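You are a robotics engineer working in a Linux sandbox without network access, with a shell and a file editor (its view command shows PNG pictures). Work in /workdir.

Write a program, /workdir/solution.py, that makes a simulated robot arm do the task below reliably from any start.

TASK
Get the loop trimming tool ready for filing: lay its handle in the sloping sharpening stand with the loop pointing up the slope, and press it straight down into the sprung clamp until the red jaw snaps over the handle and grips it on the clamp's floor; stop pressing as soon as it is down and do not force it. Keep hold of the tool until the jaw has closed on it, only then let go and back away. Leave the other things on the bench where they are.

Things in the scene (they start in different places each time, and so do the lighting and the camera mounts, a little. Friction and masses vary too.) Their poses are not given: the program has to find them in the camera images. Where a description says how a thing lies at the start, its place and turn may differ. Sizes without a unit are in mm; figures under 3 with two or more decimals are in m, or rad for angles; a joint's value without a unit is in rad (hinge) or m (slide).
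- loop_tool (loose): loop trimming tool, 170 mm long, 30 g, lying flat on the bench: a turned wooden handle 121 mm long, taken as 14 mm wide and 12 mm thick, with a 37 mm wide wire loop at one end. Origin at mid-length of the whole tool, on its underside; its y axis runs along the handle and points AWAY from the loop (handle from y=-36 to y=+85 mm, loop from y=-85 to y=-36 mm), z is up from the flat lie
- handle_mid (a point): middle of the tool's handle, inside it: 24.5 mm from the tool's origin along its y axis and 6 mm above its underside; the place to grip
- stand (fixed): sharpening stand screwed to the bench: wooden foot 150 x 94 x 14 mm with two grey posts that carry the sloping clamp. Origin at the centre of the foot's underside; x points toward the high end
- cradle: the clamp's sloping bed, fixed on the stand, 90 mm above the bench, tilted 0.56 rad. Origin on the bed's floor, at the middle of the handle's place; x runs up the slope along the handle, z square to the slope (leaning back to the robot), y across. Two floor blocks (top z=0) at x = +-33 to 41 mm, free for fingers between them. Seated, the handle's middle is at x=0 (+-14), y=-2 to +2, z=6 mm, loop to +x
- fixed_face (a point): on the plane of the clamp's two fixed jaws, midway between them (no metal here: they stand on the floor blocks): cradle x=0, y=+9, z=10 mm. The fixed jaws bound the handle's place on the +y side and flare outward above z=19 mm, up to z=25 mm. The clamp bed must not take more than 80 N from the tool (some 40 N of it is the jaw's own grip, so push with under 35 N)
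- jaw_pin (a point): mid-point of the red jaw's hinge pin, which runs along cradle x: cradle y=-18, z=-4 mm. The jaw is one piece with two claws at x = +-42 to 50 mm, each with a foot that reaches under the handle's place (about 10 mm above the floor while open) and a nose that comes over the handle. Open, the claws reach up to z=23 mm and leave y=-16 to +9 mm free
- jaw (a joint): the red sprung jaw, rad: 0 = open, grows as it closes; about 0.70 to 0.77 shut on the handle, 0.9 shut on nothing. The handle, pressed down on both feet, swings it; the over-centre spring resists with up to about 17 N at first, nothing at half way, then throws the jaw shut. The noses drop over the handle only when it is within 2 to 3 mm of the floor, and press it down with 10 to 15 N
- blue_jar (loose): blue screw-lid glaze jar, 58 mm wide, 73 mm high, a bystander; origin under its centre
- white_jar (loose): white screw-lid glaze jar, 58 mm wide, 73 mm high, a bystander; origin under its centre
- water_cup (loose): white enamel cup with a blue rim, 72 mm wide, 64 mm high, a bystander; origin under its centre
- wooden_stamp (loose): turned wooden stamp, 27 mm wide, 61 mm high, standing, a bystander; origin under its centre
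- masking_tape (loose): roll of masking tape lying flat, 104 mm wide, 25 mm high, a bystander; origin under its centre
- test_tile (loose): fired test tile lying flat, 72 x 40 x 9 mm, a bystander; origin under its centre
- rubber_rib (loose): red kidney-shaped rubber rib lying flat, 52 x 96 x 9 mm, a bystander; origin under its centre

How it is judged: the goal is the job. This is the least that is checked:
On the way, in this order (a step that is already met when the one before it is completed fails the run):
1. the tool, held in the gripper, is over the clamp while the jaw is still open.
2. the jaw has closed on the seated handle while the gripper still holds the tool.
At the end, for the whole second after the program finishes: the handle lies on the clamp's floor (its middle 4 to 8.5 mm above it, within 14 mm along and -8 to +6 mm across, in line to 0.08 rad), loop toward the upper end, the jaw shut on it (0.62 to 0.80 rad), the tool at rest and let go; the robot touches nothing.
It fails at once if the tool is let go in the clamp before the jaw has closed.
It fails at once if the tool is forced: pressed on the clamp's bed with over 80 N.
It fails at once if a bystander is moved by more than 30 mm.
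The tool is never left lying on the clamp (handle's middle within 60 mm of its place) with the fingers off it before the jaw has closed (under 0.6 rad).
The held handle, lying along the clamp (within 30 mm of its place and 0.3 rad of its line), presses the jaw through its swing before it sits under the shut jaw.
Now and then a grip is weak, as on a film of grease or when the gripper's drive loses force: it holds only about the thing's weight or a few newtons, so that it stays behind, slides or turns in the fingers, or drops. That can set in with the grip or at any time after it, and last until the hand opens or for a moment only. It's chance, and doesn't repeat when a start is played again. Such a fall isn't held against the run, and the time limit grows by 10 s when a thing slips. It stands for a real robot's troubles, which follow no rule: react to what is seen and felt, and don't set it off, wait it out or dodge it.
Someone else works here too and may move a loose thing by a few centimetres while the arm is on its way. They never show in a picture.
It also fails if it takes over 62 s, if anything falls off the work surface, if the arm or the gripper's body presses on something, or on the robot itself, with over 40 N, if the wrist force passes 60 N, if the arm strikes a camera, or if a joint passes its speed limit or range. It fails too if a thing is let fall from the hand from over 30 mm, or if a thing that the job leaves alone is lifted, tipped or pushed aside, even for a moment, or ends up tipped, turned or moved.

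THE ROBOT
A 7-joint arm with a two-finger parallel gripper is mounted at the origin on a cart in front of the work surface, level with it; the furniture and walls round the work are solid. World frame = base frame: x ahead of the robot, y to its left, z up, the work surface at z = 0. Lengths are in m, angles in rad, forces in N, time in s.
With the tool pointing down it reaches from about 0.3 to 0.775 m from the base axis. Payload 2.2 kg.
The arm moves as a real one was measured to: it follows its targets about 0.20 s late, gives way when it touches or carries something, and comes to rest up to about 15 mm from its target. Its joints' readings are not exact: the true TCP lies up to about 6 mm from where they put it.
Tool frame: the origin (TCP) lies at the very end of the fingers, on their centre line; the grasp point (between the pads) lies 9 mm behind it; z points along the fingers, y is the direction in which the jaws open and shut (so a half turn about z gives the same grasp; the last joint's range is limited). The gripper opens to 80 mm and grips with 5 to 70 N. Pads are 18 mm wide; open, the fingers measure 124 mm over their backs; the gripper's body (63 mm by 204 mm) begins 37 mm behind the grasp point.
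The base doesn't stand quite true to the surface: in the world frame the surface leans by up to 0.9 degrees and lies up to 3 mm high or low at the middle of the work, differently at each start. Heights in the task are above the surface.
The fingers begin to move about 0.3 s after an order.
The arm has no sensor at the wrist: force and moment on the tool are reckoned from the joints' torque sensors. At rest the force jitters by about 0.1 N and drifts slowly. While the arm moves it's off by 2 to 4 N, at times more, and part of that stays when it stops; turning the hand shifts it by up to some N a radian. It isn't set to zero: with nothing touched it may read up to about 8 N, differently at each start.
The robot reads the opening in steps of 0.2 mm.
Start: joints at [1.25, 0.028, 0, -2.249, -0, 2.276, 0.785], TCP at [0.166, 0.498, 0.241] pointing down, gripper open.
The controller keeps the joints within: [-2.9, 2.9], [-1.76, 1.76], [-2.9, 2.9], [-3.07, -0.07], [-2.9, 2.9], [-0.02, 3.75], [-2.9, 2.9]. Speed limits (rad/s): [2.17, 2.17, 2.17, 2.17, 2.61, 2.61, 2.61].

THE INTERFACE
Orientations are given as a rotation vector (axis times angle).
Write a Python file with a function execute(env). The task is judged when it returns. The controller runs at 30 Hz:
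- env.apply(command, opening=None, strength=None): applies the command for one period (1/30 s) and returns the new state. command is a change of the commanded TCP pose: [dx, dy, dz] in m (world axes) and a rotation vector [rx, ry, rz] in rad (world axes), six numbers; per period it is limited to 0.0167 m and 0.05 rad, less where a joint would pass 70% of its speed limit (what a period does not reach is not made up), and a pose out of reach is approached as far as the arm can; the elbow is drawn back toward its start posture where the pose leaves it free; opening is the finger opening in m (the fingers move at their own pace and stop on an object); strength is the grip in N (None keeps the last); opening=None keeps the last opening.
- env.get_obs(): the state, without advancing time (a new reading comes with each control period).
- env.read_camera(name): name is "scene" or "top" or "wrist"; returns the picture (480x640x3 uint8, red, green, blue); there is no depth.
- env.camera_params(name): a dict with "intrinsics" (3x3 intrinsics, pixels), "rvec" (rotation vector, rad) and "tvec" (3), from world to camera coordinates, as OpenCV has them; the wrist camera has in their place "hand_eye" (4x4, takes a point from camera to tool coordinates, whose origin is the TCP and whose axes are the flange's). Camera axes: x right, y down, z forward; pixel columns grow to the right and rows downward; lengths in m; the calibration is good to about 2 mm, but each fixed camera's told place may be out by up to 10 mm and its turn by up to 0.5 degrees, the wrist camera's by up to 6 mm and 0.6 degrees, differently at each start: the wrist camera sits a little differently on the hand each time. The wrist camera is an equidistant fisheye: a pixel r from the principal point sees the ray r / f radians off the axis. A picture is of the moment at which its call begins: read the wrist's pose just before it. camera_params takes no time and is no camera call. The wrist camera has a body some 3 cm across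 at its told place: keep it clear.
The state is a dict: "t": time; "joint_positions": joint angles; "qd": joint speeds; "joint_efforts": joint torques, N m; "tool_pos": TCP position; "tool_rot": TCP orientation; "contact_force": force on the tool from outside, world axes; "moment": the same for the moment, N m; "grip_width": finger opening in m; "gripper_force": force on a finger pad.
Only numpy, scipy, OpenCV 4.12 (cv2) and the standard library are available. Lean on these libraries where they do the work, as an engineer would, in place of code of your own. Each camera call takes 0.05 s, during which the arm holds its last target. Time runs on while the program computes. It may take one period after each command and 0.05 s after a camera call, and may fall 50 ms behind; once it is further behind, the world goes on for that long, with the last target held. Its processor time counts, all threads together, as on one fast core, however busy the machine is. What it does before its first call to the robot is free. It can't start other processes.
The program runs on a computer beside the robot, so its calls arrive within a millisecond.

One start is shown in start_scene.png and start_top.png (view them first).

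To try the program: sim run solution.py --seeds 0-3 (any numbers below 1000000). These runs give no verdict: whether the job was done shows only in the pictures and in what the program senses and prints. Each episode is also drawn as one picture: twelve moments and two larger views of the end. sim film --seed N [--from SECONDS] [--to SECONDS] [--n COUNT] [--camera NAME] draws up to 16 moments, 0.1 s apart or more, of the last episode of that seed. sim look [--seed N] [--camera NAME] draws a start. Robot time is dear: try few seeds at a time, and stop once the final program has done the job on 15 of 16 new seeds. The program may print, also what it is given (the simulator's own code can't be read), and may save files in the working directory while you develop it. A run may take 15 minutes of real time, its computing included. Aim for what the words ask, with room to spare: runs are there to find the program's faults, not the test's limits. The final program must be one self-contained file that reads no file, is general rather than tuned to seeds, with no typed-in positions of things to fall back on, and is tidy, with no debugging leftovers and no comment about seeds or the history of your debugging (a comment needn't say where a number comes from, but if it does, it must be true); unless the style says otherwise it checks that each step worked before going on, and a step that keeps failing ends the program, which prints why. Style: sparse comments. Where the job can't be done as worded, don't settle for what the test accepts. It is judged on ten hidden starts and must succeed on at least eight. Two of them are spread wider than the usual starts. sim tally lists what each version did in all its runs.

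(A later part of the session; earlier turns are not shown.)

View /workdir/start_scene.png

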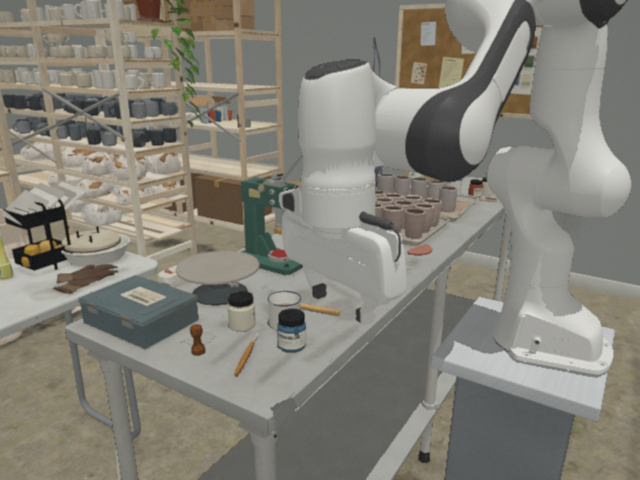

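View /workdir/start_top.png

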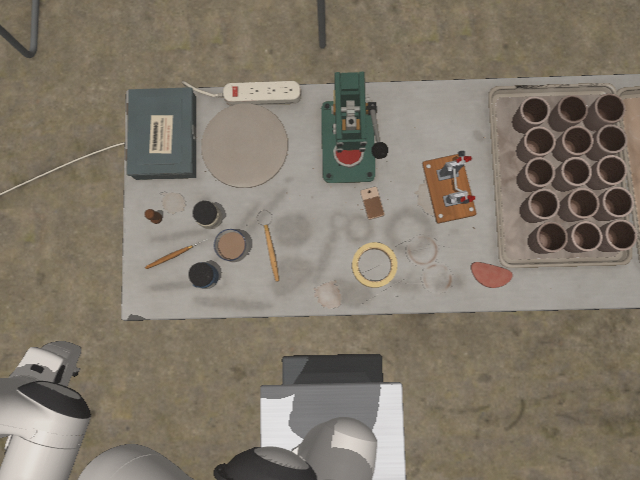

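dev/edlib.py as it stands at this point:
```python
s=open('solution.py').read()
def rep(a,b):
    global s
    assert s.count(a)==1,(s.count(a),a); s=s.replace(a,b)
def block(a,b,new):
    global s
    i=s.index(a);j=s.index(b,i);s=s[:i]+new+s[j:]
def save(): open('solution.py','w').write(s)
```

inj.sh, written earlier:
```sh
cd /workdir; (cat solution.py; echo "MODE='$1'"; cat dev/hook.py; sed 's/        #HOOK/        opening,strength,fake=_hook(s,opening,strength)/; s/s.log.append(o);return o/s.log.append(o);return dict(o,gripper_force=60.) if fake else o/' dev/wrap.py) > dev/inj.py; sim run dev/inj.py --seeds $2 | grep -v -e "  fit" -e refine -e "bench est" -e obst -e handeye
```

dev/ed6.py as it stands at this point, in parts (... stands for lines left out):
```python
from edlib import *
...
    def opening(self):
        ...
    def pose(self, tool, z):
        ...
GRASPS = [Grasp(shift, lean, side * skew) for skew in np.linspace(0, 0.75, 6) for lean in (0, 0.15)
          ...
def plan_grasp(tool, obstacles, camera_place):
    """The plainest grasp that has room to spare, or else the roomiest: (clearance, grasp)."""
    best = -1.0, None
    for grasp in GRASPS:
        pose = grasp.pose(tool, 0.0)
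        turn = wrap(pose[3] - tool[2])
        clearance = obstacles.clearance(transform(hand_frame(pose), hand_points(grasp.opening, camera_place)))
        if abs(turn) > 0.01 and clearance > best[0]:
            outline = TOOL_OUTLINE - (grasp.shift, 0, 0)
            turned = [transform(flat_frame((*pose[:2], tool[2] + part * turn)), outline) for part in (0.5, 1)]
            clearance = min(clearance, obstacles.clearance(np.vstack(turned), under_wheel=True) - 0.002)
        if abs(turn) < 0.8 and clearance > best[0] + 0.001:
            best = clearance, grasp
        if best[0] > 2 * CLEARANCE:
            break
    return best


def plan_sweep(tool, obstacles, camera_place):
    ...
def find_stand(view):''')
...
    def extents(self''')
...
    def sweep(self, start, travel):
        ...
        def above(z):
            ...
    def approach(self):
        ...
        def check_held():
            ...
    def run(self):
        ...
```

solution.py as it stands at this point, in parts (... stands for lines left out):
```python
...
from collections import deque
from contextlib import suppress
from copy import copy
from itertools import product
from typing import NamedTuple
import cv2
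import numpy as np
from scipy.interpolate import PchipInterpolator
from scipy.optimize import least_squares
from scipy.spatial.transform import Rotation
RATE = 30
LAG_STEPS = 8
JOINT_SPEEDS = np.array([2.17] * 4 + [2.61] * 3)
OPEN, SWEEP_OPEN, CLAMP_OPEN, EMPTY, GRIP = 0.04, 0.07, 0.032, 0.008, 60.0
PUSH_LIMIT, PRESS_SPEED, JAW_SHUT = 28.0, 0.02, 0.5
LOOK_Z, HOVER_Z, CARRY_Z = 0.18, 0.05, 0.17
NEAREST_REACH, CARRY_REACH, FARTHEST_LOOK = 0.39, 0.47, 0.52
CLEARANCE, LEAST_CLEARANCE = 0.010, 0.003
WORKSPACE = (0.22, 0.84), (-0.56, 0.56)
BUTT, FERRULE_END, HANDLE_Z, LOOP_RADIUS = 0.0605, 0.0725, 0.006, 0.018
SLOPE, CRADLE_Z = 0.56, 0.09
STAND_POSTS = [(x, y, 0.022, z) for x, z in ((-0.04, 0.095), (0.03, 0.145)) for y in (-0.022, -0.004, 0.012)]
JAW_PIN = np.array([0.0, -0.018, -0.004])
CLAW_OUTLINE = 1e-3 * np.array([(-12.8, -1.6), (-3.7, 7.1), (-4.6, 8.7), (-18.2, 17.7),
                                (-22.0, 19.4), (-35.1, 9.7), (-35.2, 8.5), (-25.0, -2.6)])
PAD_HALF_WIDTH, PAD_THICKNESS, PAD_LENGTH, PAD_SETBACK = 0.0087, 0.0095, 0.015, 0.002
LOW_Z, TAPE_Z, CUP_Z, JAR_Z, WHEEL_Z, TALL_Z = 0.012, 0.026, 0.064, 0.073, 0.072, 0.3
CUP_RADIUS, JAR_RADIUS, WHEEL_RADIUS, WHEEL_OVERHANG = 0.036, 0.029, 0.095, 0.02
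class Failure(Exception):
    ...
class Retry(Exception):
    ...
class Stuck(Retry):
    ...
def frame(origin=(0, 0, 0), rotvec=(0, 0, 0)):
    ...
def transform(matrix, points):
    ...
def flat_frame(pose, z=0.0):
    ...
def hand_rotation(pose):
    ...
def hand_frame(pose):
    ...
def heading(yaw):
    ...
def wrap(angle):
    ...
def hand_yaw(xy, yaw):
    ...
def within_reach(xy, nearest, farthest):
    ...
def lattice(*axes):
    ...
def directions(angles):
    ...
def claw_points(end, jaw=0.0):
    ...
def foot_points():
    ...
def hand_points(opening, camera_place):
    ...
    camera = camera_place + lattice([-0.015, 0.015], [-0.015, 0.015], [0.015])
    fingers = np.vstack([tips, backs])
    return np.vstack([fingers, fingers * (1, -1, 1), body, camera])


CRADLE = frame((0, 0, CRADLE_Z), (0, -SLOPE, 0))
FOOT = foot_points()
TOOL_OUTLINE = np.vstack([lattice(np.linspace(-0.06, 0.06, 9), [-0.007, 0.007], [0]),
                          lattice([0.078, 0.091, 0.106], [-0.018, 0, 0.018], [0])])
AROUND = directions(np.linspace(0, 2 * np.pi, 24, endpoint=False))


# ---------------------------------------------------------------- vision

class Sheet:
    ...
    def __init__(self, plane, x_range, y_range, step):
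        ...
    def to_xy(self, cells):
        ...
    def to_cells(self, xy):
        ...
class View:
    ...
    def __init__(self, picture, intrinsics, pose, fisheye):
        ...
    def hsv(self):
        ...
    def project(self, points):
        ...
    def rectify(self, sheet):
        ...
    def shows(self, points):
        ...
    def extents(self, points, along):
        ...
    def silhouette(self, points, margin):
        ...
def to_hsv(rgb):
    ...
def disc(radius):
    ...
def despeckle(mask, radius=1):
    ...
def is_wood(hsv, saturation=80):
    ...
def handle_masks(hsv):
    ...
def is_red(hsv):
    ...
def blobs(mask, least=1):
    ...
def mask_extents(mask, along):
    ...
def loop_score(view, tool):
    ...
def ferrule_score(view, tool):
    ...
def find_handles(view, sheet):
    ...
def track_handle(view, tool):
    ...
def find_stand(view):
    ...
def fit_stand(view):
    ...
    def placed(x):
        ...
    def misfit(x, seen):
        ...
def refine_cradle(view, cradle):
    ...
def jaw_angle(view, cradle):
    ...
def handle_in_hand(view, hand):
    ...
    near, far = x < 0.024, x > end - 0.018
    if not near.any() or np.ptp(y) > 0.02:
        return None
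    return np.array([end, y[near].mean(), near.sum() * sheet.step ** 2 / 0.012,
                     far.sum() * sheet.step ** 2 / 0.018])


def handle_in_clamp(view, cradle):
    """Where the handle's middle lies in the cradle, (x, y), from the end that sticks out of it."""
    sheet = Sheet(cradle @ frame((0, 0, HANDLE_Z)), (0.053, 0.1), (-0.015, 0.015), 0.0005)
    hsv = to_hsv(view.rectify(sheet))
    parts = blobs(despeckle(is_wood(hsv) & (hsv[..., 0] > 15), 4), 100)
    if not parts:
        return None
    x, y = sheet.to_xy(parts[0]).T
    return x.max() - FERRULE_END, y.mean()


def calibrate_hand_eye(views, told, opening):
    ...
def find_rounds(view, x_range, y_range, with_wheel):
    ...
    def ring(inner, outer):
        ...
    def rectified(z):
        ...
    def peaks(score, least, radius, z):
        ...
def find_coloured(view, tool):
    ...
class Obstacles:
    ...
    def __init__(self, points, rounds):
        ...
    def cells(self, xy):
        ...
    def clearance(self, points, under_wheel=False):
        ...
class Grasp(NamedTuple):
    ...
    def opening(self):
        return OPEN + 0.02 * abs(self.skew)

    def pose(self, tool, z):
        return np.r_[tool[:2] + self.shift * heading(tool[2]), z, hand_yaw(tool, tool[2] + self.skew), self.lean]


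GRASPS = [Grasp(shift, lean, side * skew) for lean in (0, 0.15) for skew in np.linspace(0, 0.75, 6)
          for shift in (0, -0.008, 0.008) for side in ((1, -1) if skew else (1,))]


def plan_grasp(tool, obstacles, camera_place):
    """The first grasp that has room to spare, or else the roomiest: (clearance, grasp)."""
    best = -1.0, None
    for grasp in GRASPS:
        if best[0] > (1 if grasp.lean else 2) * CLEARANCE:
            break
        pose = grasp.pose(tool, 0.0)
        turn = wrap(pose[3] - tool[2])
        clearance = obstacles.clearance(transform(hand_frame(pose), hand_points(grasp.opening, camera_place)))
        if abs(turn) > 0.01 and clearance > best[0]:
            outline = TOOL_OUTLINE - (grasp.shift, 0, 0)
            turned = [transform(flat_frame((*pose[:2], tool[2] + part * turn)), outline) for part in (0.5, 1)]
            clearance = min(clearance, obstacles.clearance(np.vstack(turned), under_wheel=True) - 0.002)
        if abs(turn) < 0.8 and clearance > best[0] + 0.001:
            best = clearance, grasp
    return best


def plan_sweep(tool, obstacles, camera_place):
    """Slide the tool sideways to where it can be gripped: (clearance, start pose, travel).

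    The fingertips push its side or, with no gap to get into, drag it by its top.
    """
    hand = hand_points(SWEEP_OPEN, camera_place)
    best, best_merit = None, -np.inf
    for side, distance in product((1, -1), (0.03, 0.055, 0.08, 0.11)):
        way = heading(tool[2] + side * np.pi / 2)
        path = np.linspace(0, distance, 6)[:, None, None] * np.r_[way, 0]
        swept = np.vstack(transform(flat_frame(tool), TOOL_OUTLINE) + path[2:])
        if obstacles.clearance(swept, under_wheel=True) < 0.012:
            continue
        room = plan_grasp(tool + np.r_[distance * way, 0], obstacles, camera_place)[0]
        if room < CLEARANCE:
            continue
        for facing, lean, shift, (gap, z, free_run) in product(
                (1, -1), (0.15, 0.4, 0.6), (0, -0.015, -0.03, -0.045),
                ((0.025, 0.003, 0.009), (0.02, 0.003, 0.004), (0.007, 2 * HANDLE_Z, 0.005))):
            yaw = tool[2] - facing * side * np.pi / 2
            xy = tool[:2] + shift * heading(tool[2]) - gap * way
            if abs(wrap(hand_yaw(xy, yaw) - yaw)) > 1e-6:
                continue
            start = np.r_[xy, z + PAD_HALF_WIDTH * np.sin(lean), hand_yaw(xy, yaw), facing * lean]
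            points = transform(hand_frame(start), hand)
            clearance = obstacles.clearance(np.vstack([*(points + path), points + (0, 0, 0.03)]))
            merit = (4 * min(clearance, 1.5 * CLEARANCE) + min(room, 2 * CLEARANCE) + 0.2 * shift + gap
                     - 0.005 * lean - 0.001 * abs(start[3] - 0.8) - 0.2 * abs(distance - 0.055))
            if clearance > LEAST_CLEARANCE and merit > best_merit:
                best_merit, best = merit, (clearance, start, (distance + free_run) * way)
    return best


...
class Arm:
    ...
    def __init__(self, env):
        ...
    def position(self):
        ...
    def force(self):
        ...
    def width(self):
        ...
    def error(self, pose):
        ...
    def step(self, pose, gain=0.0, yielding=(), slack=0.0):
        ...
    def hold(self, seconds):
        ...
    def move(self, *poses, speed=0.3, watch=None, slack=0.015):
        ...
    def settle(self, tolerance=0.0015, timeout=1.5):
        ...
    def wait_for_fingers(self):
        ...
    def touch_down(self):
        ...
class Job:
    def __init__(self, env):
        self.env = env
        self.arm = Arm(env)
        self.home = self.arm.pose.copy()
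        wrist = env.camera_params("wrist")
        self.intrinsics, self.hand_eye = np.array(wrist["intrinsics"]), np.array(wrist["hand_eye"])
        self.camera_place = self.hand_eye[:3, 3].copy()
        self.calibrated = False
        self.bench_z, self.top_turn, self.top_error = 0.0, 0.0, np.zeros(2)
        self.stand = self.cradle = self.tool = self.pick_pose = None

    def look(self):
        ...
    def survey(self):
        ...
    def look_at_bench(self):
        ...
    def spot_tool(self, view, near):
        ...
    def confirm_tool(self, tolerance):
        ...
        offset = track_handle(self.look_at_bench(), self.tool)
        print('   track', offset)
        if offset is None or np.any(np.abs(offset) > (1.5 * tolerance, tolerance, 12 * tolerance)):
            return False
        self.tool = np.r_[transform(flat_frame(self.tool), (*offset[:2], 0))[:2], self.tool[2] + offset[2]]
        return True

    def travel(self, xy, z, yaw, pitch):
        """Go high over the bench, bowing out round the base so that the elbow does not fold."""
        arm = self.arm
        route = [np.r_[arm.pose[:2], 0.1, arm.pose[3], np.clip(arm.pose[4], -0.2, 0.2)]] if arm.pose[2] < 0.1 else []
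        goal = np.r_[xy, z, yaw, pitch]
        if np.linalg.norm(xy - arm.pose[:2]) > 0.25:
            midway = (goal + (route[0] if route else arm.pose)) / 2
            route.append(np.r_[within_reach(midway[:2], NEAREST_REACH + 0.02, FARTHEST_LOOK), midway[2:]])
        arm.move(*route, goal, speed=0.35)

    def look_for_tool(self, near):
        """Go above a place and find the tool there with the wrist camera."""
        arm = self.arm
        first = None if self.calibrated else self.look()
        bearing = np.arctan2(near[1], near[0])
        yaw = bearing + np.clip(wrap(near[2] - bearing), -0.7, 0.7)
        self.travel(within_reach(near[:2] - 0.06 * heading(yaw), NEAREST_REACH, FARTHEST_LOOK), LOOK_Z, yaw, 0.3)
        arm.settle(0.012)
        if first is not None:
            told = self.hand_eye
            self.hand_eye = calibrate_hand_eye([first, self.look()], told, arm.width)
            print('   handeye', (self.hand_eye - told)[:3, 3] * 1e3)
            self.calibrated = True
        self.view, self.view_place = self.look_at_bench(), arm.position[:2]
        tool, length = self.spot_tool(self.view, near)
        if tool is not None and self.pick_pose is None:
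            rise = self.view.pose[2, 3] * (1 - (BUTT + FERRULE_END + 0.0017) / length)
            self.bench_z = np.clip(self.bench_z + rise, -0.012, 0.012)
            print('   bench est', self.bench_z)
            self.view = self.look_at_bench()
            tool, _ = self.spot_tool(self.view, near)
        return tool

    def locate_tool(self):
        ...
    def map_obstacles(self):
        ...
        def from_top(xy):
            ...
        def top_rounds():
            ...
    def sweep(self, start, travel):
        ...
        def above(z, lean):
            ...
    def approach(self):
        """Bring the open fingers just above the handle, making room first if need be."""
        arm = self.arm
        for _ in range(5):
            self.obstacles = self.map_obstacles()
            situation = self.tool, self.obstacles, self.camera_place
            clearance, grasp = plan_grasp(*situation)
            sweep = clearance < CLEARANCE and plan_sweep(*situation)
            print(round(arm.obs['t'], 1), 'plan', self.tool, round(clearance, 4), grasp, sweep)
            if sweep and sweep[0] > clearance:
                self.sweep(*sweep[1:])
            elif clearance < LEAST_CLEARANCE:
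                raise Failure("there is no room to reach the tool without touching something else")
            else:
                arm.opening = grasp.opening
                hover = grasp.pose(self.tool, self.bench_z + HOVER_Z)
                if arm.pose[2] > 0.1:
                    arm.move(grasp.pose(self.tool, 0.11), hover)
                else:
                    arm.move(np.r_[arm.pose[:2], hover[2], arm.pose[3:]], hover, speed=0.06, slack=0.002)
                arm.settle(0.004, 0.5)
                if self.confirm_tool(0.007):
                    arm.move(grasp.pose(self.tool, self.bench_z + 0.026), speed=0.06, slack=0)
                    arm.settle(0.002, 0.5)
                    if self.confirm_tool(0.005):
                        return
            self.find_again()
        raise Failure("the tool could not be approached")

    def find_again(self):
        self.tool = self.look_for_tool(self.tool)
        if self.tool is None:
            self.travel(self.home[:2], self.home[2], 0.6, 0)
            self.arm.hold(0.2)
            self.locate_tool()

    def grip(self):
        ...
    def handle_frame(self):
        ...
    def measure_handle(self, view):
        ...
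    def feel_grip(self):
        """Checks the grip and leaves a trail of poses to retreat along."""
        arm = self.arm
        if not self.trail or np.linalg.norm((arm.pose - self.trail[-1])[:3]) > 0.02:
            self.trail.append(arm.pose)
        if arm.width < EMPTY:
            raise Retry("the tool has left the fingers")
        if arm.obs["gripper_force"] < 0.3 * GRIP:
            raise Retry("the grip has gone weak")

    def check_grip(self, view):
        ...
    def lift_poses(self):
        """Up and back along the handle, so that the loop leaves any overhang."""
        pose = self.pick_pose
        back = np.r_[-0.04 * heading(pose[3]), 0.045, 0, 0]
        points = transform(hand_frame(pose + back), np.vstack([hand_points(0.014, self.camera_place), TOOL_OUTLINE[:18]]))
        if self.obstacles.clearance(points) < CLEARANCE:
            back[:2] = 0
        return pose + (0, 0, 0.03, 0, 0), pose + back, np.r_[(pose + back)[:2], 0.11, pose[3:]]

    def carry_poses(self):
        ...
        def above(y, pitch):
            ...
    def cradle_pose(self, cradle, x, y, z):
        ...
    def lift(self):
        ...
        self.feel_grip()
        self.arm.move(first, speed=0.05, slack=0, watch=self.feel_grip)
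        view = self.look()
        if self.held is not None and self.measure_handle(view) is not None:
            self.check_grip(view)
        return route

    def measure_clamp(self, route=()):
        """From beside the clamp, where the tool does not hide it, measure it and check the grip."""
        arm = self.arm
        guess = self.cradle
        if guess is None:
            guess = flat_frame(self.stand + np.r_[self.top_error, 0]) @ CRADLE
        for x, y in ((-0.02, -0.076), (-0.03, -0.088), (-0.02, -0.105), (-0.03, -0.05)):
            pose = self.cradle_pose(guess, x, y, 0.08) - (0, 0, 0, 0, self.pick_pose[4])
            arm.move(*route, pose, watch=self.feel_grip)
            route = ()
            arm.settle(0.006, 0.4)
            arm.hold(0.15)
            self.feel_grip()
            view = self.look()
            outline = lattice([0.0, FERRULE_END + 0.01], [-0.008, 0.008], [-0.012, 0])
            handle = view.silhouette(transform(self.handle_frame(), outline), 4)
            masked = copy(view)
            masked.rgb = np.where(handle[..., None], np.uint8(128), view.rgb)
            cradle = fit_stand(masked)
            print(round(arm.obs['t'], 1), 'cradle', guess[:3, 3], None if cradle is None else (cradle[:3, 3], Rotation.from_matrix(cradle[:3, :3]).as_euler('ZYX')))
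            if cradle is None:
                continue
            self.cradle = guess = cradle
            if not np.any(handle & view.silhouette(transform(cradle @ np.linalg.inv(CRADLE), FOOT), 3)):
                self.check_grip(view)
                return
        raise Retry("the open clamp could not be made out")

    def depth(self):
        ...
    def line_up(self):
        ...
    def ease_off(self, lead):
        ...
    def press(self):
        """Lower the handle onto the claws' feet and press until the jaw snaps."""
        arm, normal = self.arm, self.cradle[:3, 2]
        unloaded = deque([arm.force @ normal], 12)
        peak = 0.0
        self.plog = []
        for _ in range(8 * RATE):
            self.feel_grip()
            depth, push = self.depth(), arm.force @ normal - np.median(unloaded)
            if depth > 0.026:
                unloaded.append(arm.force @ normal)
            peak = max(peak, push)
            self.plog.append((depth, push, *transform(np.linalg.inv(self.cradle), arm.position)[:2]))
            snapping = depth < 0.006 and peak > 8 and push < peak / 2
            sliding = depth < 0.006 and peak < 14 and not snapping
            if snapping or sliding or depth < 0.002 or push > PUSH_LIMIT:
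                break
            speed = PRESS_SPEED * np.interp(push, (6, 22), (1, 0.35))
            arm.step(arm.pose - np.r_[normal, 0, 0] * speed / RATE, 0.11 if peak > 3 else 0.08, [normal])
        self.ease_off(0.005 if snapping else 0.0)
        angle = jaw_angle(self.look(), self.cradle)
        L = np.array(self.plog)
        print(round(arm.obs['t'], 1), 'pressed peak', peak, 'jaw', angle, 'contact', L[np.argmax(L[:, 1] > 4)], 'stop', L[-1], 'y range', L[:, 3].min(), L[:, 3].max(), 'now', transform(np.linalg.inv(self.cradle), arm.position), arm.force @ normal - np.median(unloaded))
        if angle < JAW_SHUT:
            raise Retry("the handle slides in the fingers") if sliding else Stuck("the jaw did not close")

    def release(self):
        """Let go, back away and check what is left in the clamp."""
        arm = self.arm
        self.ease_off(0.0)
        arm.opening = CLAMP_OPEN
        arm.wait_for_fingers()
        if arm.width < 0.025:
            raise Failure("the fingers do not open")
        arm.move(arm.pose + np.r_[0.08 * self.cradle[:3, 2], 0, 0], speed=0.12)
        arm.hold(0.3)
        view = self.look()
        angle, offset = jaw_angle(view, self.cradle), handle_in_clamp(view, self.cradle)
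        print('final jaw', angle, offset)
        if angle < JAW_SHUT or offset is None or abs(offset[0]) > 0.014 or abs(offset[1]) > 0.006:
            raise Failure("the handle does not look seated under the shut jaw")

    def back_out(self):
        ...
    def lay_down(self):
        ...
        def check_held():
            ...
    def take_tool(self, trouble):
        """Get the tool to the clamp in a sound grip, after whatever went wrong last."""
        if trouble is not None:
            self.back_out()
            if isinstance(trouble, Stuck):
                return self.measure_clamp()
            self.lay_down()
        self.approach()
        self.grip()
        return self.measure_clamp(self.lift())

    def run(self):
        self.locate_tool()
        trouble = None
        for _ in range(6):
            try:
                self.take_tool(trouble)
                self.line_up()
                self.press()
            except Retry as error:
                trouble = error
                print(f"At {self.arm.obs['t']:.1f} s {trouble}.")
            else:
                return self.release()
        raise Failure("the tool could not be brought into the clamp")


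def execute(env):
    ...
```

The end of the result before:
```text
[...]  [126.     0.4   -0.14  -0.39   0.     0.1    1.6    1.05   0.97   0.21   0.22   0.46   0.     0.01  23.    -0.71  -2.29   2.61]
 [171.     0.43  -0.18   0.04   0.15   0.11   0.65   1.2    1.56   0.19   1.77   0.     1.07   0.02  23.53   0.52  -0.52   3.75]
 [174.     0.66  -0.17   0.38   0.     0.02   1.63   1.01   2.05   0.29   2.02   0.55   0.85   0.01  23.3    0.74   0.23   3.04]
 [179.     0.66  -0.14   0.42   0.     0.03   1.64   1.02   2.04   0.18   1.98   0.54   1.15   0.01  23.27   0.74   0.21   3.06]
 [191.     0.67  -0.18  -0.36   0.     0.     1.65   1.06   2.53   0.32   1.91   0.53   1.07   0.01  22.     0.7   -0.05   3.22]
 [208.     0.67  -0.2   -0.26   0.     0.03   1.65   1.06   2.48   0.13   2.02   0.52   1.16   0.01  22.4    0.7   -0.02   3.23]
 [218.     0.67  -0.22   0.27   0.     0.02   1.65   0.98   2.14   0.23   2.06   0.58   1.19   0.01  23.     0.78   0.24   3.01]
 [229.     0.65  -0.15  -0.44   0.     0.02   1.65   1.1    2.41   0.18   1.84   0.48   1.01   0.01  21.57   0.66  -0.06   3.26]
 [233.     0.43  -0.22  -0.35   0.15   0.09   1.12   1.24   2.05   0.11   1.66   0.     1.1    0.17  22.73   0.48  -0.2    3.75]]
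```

```bash
cd /workdir && for L in "0," "0,0.1"; do sed "s/^d=pickle/import solution;solution.GRASPS=[g._replace(lean=l) for l in ($L) for g in GRASPS if g.lean==0]\nd=pickle/" dev/t3.py > dev/t3b.py; python3 dev/t3b.py | grep -e HARD -e sweeps | cut -c1-200; done
```

```text
27 HARD [ 0.547  0.205 -0.133] [ 0.122  0.013  0.002 -0.061] [2, 1, 1] 0.0 Grasp(shift=0, lean=0, skew=0.0) None 0.01
32 HARD [0.465 0.206 0.181] [ 0.299  0.009  0.    -0.073] [2, 1, 1] 0.004 Grasp(shift=0.008, lean=0, skew=-0.3) None 0.0
51 HARD [0.485 0.226 0.357] [ 0.321  0.013  0.003 -0.053] [2, 1, 1] 0.0072 Grasp(shift=-0.008, lean=0, skew=-0.75) None 0.0
52 HARD [ 0.465  0.182 -0.39 ] [ 0.118  0.02   0.    -0.048] [2, 1, 1] 0.008 Grasp(shift=0.008, lean=0, skew=0.15) None 0.01
sweeps 18 [ 0.406 -0.019 -0.537] [0.553 0.226 0.624] [ 0.451 -0.318 -0.298] [ 0.638 -0.151  0.294]
27 HARD [ 0.547  0.205 -0.133] [ 0.122  0.013  0.002 -0.061] [2, 1, 1] 0.0 Grasp(shift=0, lean=0, skew=0.0) None 0.01
32 HARD [0.465 0.206 0.181] [ 0.299  0.009  0.    -0.073] [2, 1, 1] 0.004 Grasp(shift=0.008, lean=0, skew=-0.3) None 0.0
52 HARD [ 0.465  0.182 -0.39 ] [ 0.118  0.02   0.    -0.048] [2, 1, 1] 0.008 Grasp(shift=0.008, lean=0, skew=0.15) None 0.02
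sweeps 14 [ 0.406 -0.019 -0.537] [0.553 0.226 0.624] [ 0.451 -0.318 -0.298] [ 0.638 -0.151  0.294]
```

```bash
cd /workdir && sed -i 's/for lean in (0, 0.15) for skew/for lean in (0, 0.1) for skew/' solution.py && cp solution.py dev/sol_debug.py && cat > dev/ed15.py <<'E'
import edlib,re
from edlib import *
edlib.s=''.join(l for l in edlib.s.splitlines(True) if not re.match(r"\s*(print\(('|round)|self\.plog|L = np\.array)",l))
rep('''            told = self.hand_eye
            self.hand_eye = calibrate_hand_eye([first, self.look()], told, arm.width)''','''            self.hand_eye = calibrate_hand_eye([first, self.look()], self.hand_eye, arm.width)''')
rep('''        self.stand = self.cradle = self.tool = self.pick_pose = None
''','''        self.top = self.top_rounds = self.top_points = self.obstacles = None
        self.hand = self.view = self.view_place = None
        self.stand = self.cradle = self.tool = None
        self.pick_pose, self.held, self.trail = None, None, []
''')
rep('def travel(self, xy','def cross_bench(self, xy')
rep('self.travel(within_reach(near[:2] - 0.06 * heading(yaw), NEAREST_REACH, FARTHEST_LOOK), LOOK_Z, yaw, 0.3)','xy = within_reach(near[:2] - 0.06 * heading(yaw), NEAREST_REACH, FARTHEST_LOOK)\n        self.cross_bench(xy, LOOK_Z, yaw, 0.3)')
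rep('self.travel(self.home','self.cross_bench(self.home')
rep('''        route = [np.r_[arm.pose[:2], 0.1, arm.pose[3], np.clip(arm.pose[4], -0.2, 0.2)]] if arm.pose[2] < 0.1 else []
        goal = np.r_[xy, z, yaw, pitch]
        if np.linalg.norm(xy - arm.pose[:2]) > 0.25:
            midway = (goal + (route[0] if route else arm.pose)) / 2
''','''        start, goal, route = arm.pose, np.r_[xy, z, yaw, pitch], []
        if start[2] < 0.1:
            start = np.r_[start[:2], 0.1, start[3], np.clip(start[4], -0.2, 0.2)]
            route.append(start)
        if np.linalg.norm(xy - start[:2]) > 0.25:
            midway = (start + goal) / 2
''')
rep('''        points = transform(hand_frame(pose + back), np.vstack([hand_points(0.014, self.camera_place), TOOL_OUTLINE[:18]]))
        if self.obstacles.clearance(points) < CLEARANCE:''','''        points = np.vstack([hand_points(0.014, self.camera_place), HANDLE_OUTLINE])
        if self.obstacles.clearance(transform(hand_frame(pose + back), points)) < CLEARANCE:''')
block('TOOL_OUTLINE = ','AROUND = ','''HANDLE_OUTLINE = lattice(np.linspace(-0.06, 0.06, 9), [-0.007, 0.007], [0])
TOOL_OUTLINE = np.vstack([HANDLE_OUTLINE, lattice([0.078, 0.091, 0.106], [-0.018, 0, 0.018], [0])])
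''')
block('        if trouble is not None:\n            self.back_out()','    def run(self):','''        route = ()
        if trouble is not None:
            self.back_out()
        if not isinstance(trouble, Stuck):
            if trouble is not None:
                self.lay_down()
            self.approach()
            self.grip()
            route = self.lift()
        self.measure_clamp(route)

''')
rep('def measure_clamp(self, route=()):','def measure_clamp(self, route):')
rep('''                return self.release()
''','''                self.release()
                return
''')
rep('''            raise Retry("the handle slides in the fingers") if sliding else Stuck("the jaw did not close")''','''            if sliding:
                raise Retry("the handle slides in the fingers")
            raise Stuck("the jaw did not close")''')
rep('''        """Checks the grip and leaves a trail''','''        """Check the grip and leave a trail''')
rep('''"""The first grasp that has room to spare, or else the roomiest: (clearance, grasp)."""''','''"""The plainest grasp that has room to spare, or else the roomiest: (clearance, grasp)."""''')
save()
E
PYTHONPATH=dev python3 dev/ed15.py; grep -n "print" solution.py; python3 -m pyflakes solution.py 2>&1|head; awk 'length>118{print FILENAME": "FNR" "length}' solution.py; wc -l solution.py
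python3 - <<'E'
import re,collections
s=open('/workdir/solution.py').read()
c=collections.Counter(re.findall(r'[A-Za-z_]\w+',s))
print([n for n in set(re.findall(r'def (\w+)',s)+re.findall(r'\b[A-Z][A-Z_]+\b',s)+re.findall(r'self\.(\w+)',s)) if c[n]<2])
E
cat >> dev/wrap.py <<'E'
def _trace(name):
    f=globals()[name]
    def g(*a,**k):
        r=f(*a,**k);print('   ',name,r if name!='plan_grasp' else '');return r
    globals()[name]=g
for _n in('jaw_angle','handle_in_clamp','plan_sweep'):_trace(_n)
E
bash dev/inj.sh clamp 14; bash dev/inj.sh carry 17
```

```text
1072:                print(f"At {self.arm.obs['t']:.1f} s {trouble}.")
1083:        print(f"Stopped: {failure}.")
1085:        print("Done: the jaw is shut on the handle.")
1085 solution.py
['MORPH_ELLIPSE', 'MORPH_OPEN', 'execute', 'TCP']
seed 14: ran (49.33 s, 0.14 s of it while the program computed)
  peaks (forces smoothed over 0.04 s; joint_speed as a share of its limit): {'wrist_N': 23.64, 'joint_speed': 0.73}
  printed:
    INJECT 16.6083
    At 16.9 s the grip has gone weak.
        jaw_angle 0.7250000000000001
        jaw_angle 0.7000000000000001
        handle_in_clamp (0.0030000000000000027, -0.00039005847953216277)
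    Done: the jaw is shut on the handle.
    log 56303 [ 0.0815 -0.0141 -0.0921]
seed 14 drawn, picture: /workdir/pics/film_36_14.png
1 run
seed 17: ran (50.7 s, 0.15 s of it while the program computed)
  peaks (forces smoothed over 0.04 s; joint_speed as a share of its limit): {'wrist_N': 26.68, 'joint_speed': 0.67}
  printed:
    INJECT 9.7833
    At 10.1 s the grip has gone weak.
        plan_sweep (0.011200000531971455, array([ 0.4795, -0.2543,  0.0154,  0.4092,  0.4   ]), array([-0.055 , -0.0239]))
    At 28.5 s the grip has gone weak.
        jaw_angle 0.775
        jaw_angle 0.675
        handle_in_clamp (0.0020000000000000018, 0.00037151515151515247)
    Done: the jaw is shut on the handle.
    log 31394 [ 0.0815 -0.0141 -0.0921]
seed 17 drawn, picture: /workdir/pics/film_37_17.png
1 run
```

View /workdir/pics/film_36_14.png

View /workdir/pics/film_37_17.png

```bash
cd /workdir && python3 dev/fk.py | grep -E "^d/r(56303|31394)"
```

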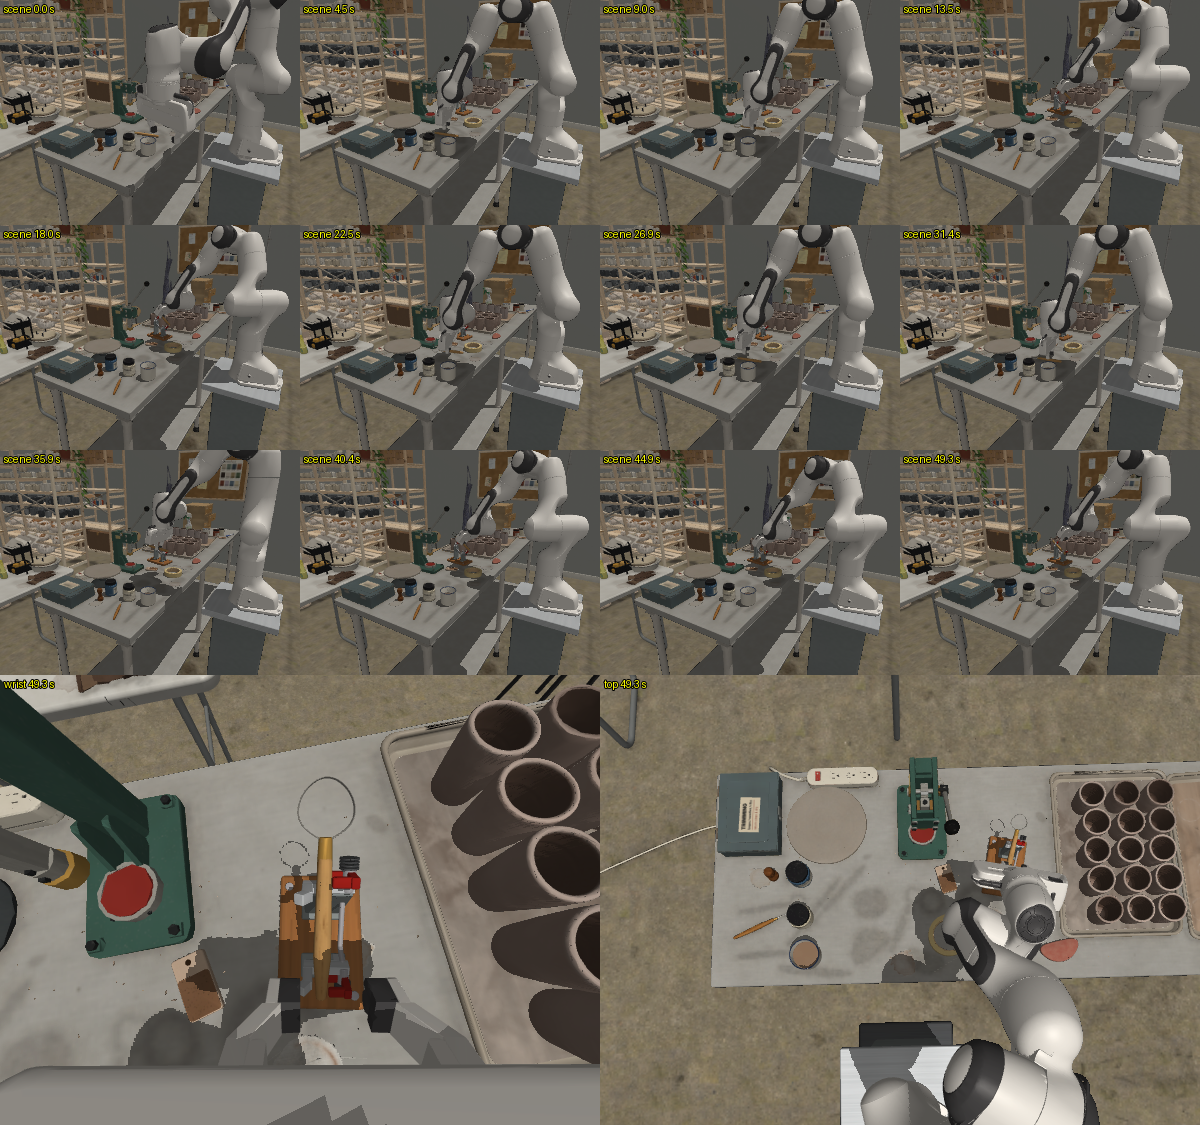

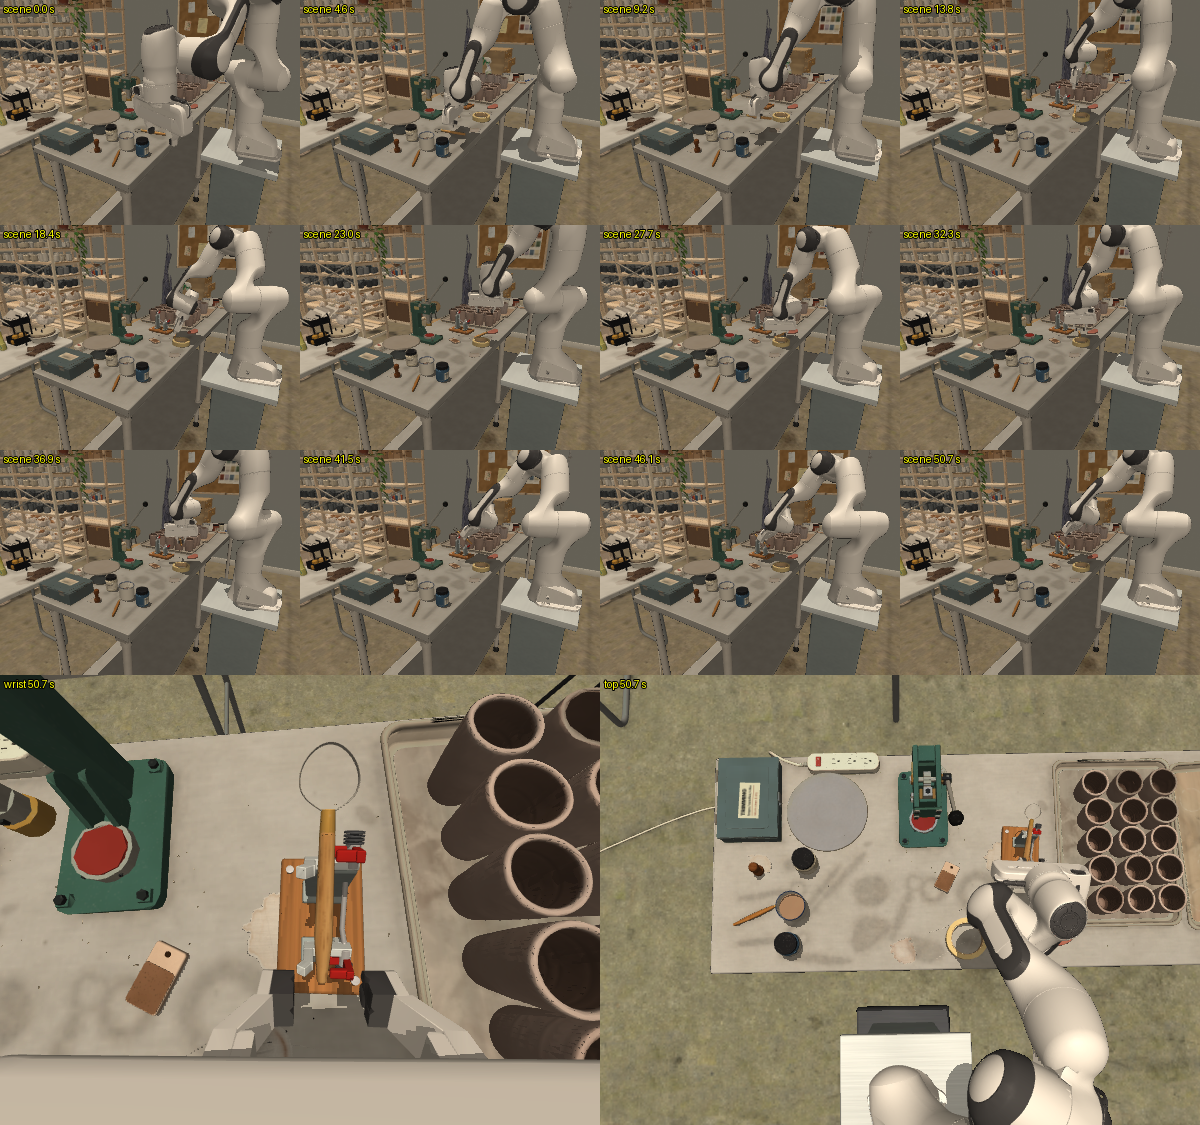

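```text
d/r31394.pkl ball [0.08 9.98] q4min -2.93 q6max 3.22 [1.46 0.67 0.83 2.93 0.71 3.22 1.73]
d/r56303.pkl ball [ 0.07 36.08] q4min -2.87 q6max 3.31 [1.4  0.59 1.04 2.87 0.89 3.31 1.75]
```

```bash
cd /workdir && md5sum solution.py && sim run solution.py --seeds 200-203
```

```text
bfc711e6c771d14fa3a325c923784494  solution.py
seed 200: ran (25.18 s, 0.1 s of it while the program computed)
  peaks (forces smoothed over 0.04 s; joint_speed as a share of its limit): {'wrist_N': 19.16, 'joint_speed': 0.69}
  printed:
    Done: the jaw is shut on the handle.
seed 201: ran (25.33 s, 0.12 s of it while the program computed)
  peaks (forces smoothed over 0.04 s; joint_speed as a share of its limit): {'wrist_N': 24.83, 'joint_speed': 0.7}
  printed:
    Done: the jaw is shut on the handle.
seed 202: ran (24.32 s, 0.1 s of it while the program computed)
  peaks (forces smoothed over 0.04 s; joint_speed as a share of its limit): {'wrist_N': 24.08, 'joint_speed': 0.68}
  printed:
    Done: the jaw is shut on the handle.
seed 203: ran (44.48 s, 0.18 s of it while the program computed)
  peaks (forces smoothed over 0.04 s; joint_speed as a share of its limit): {'wrist_N': 19.11, 'joint_speed': 0.69}; upsets: ['loop_tool was moved 23 mm at 2.8 s']
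  printed:
    At 22.3 s the grip has gone weak.
    Done: the jaw is shut on the handle.
seed 200 drawn, picture: /workdir/pics/film_41_200.png
seed 201 drawn, picture: /workdir/pics/film_41_201.png
seed 202 drawn, picture: /workdir/pics/film_41_202.png
seed 203 drawn, picture: /workdir/pics/film_41_203.png
4 run
```

```bash
cd /workdir && sim run solution.py --seeds 204-207; sim look --seed 200 --camera top
```

View /workdir/pics/film_41_203.png

```text
seed 204: ran (24.6 s, 0.12 s of it while the program computed)
  peaks (forces smoothed over 0.04 s; joint_speed as a share of its limit): {'wrist_N': 28.82, 'joint_speed': 0.68}
  printed:
    Done: the jaw is shut on the handle.
seed 205: ran (24.77 s, 0.12 s of it while the program computed)
  peaks (forces smoothed over 0.04 s; joint_speed as a share of its limit): {'wrist_N': 23.73, 'joint_speed': 0.68}; upsets: ['loop_tool was moved 21 mm at 1.8 s']
  printed:
    Done: the jaw is shut on the handle.
seed 206: ran (7.76 s, 0.16 s of it while the program computed)
  peaks (forces smoothed over 0.04 s; joint_speed as a share of its limit): {'wrist_N': 1.23, 'joint_speed': 0.33}; upsets: ['loop_tool was moved 22 mm at 3.4 s']
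  printed:
    Stopped: there is no room to reach the tool without touching something else.
seed 207: ran (47.38 s, 0.23 s of it while the program computed)
  peaks (forces smoothed over 0.04 s; joint_speed as a share of its limit): {'wrist_N': 29.2, 'joint_speed': 0.69}; upsets: ['loop_tool was moved 16 mm at 1.6 s']
  printed:
    At 34.7 s the jaw did not close.
    Done: the jaw is shut on the handle.
seed 204 drawn, picture: /workdir/pics/film_45_204.png
seed 205 drawn, picture: /workdir/pics/film_45_205.png
seed 206 drawn, picture: /workdir/pics/film_45_206.png
seed 207 drawn, picture: /workdir/pics/film_45_207.png
4 run
picture: /workdir/pics/look_128.png
```

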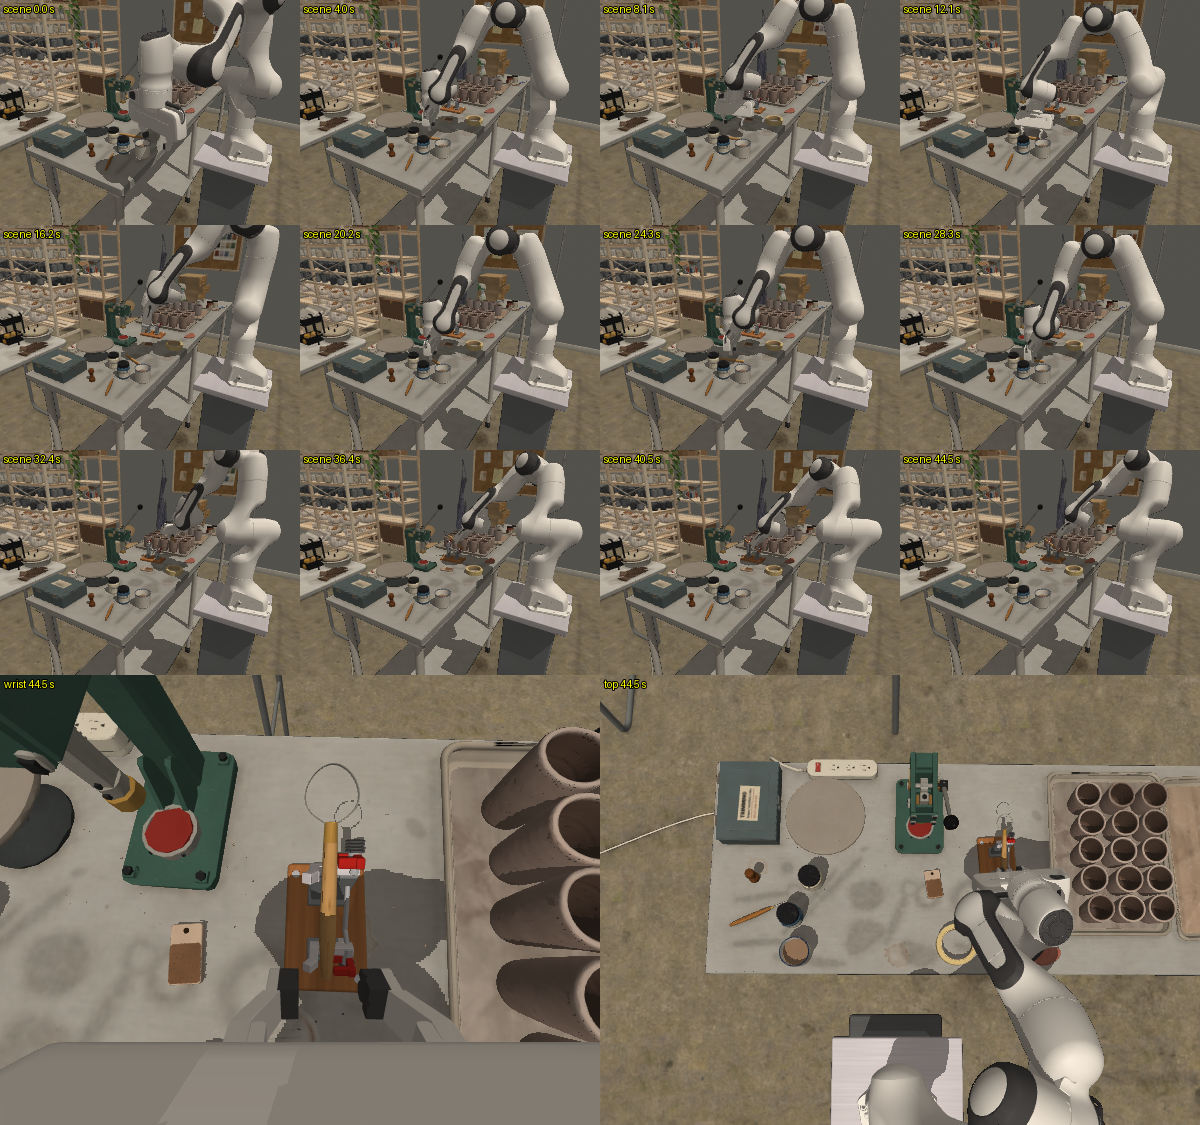

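View /workdir/pics/film_45_206.png

View /workdir/pics/film_45_207.png

```bash
cd /workdir && sim film --seed 207 --from 30 --to 36 --n 12 --camera wrist
```

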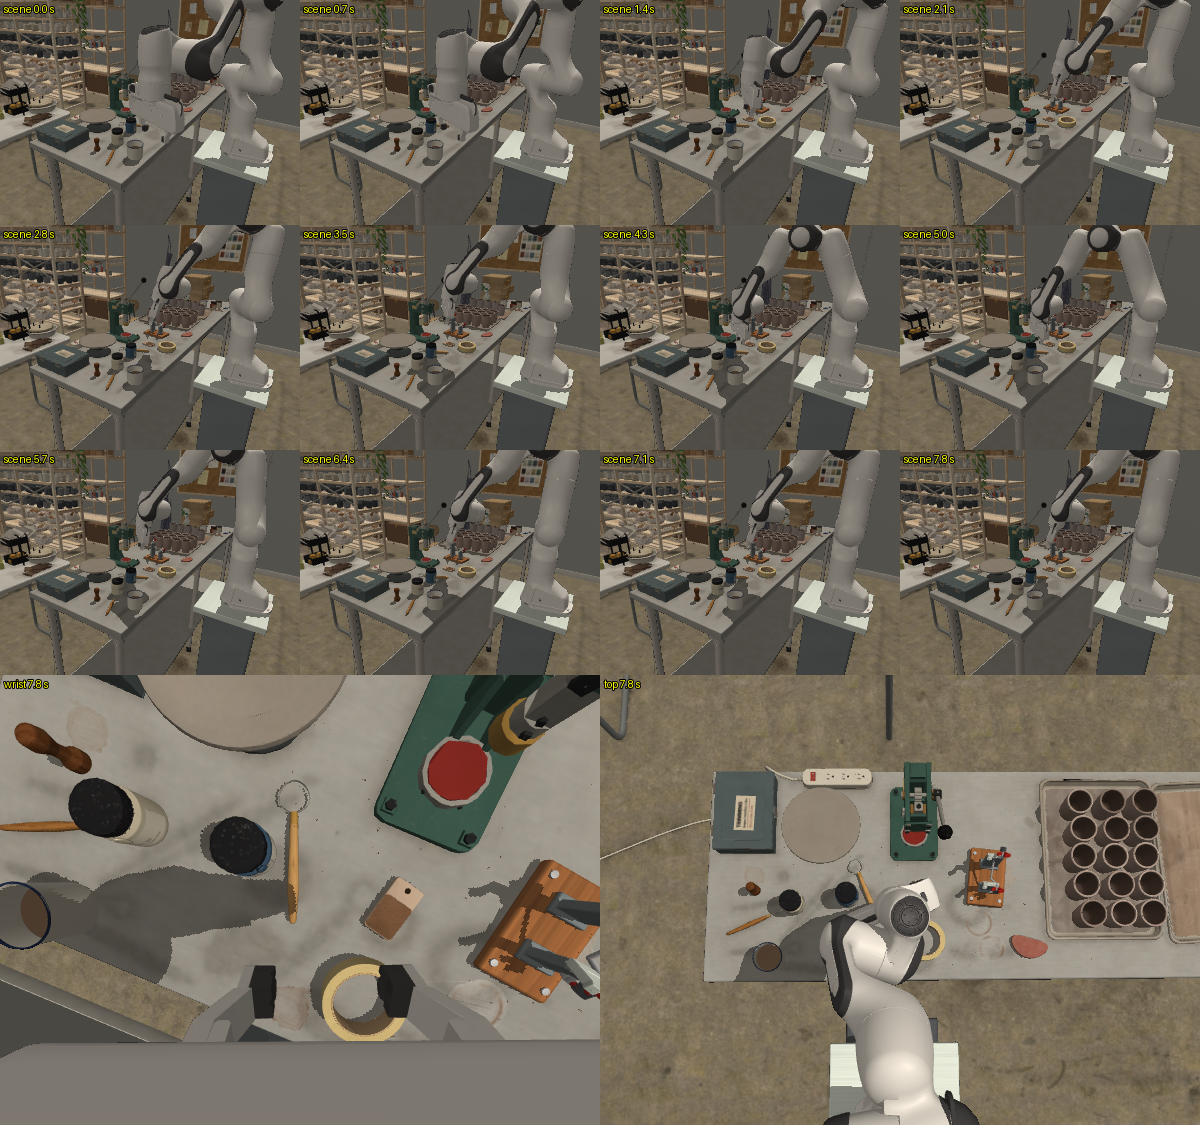

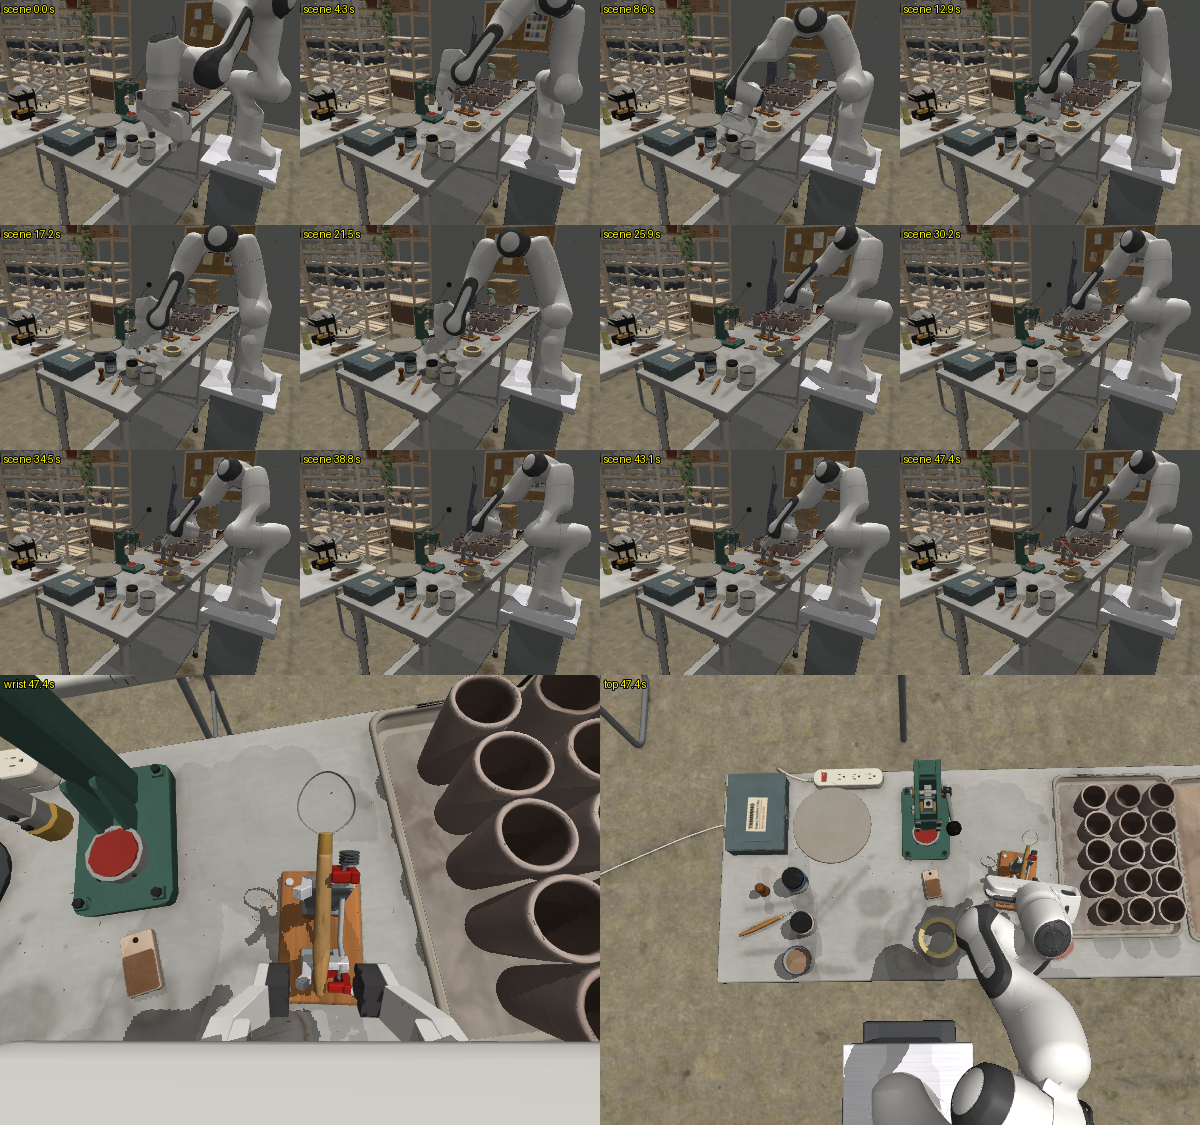

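```text
picture: /workdir/pics/part_7_207.png
```

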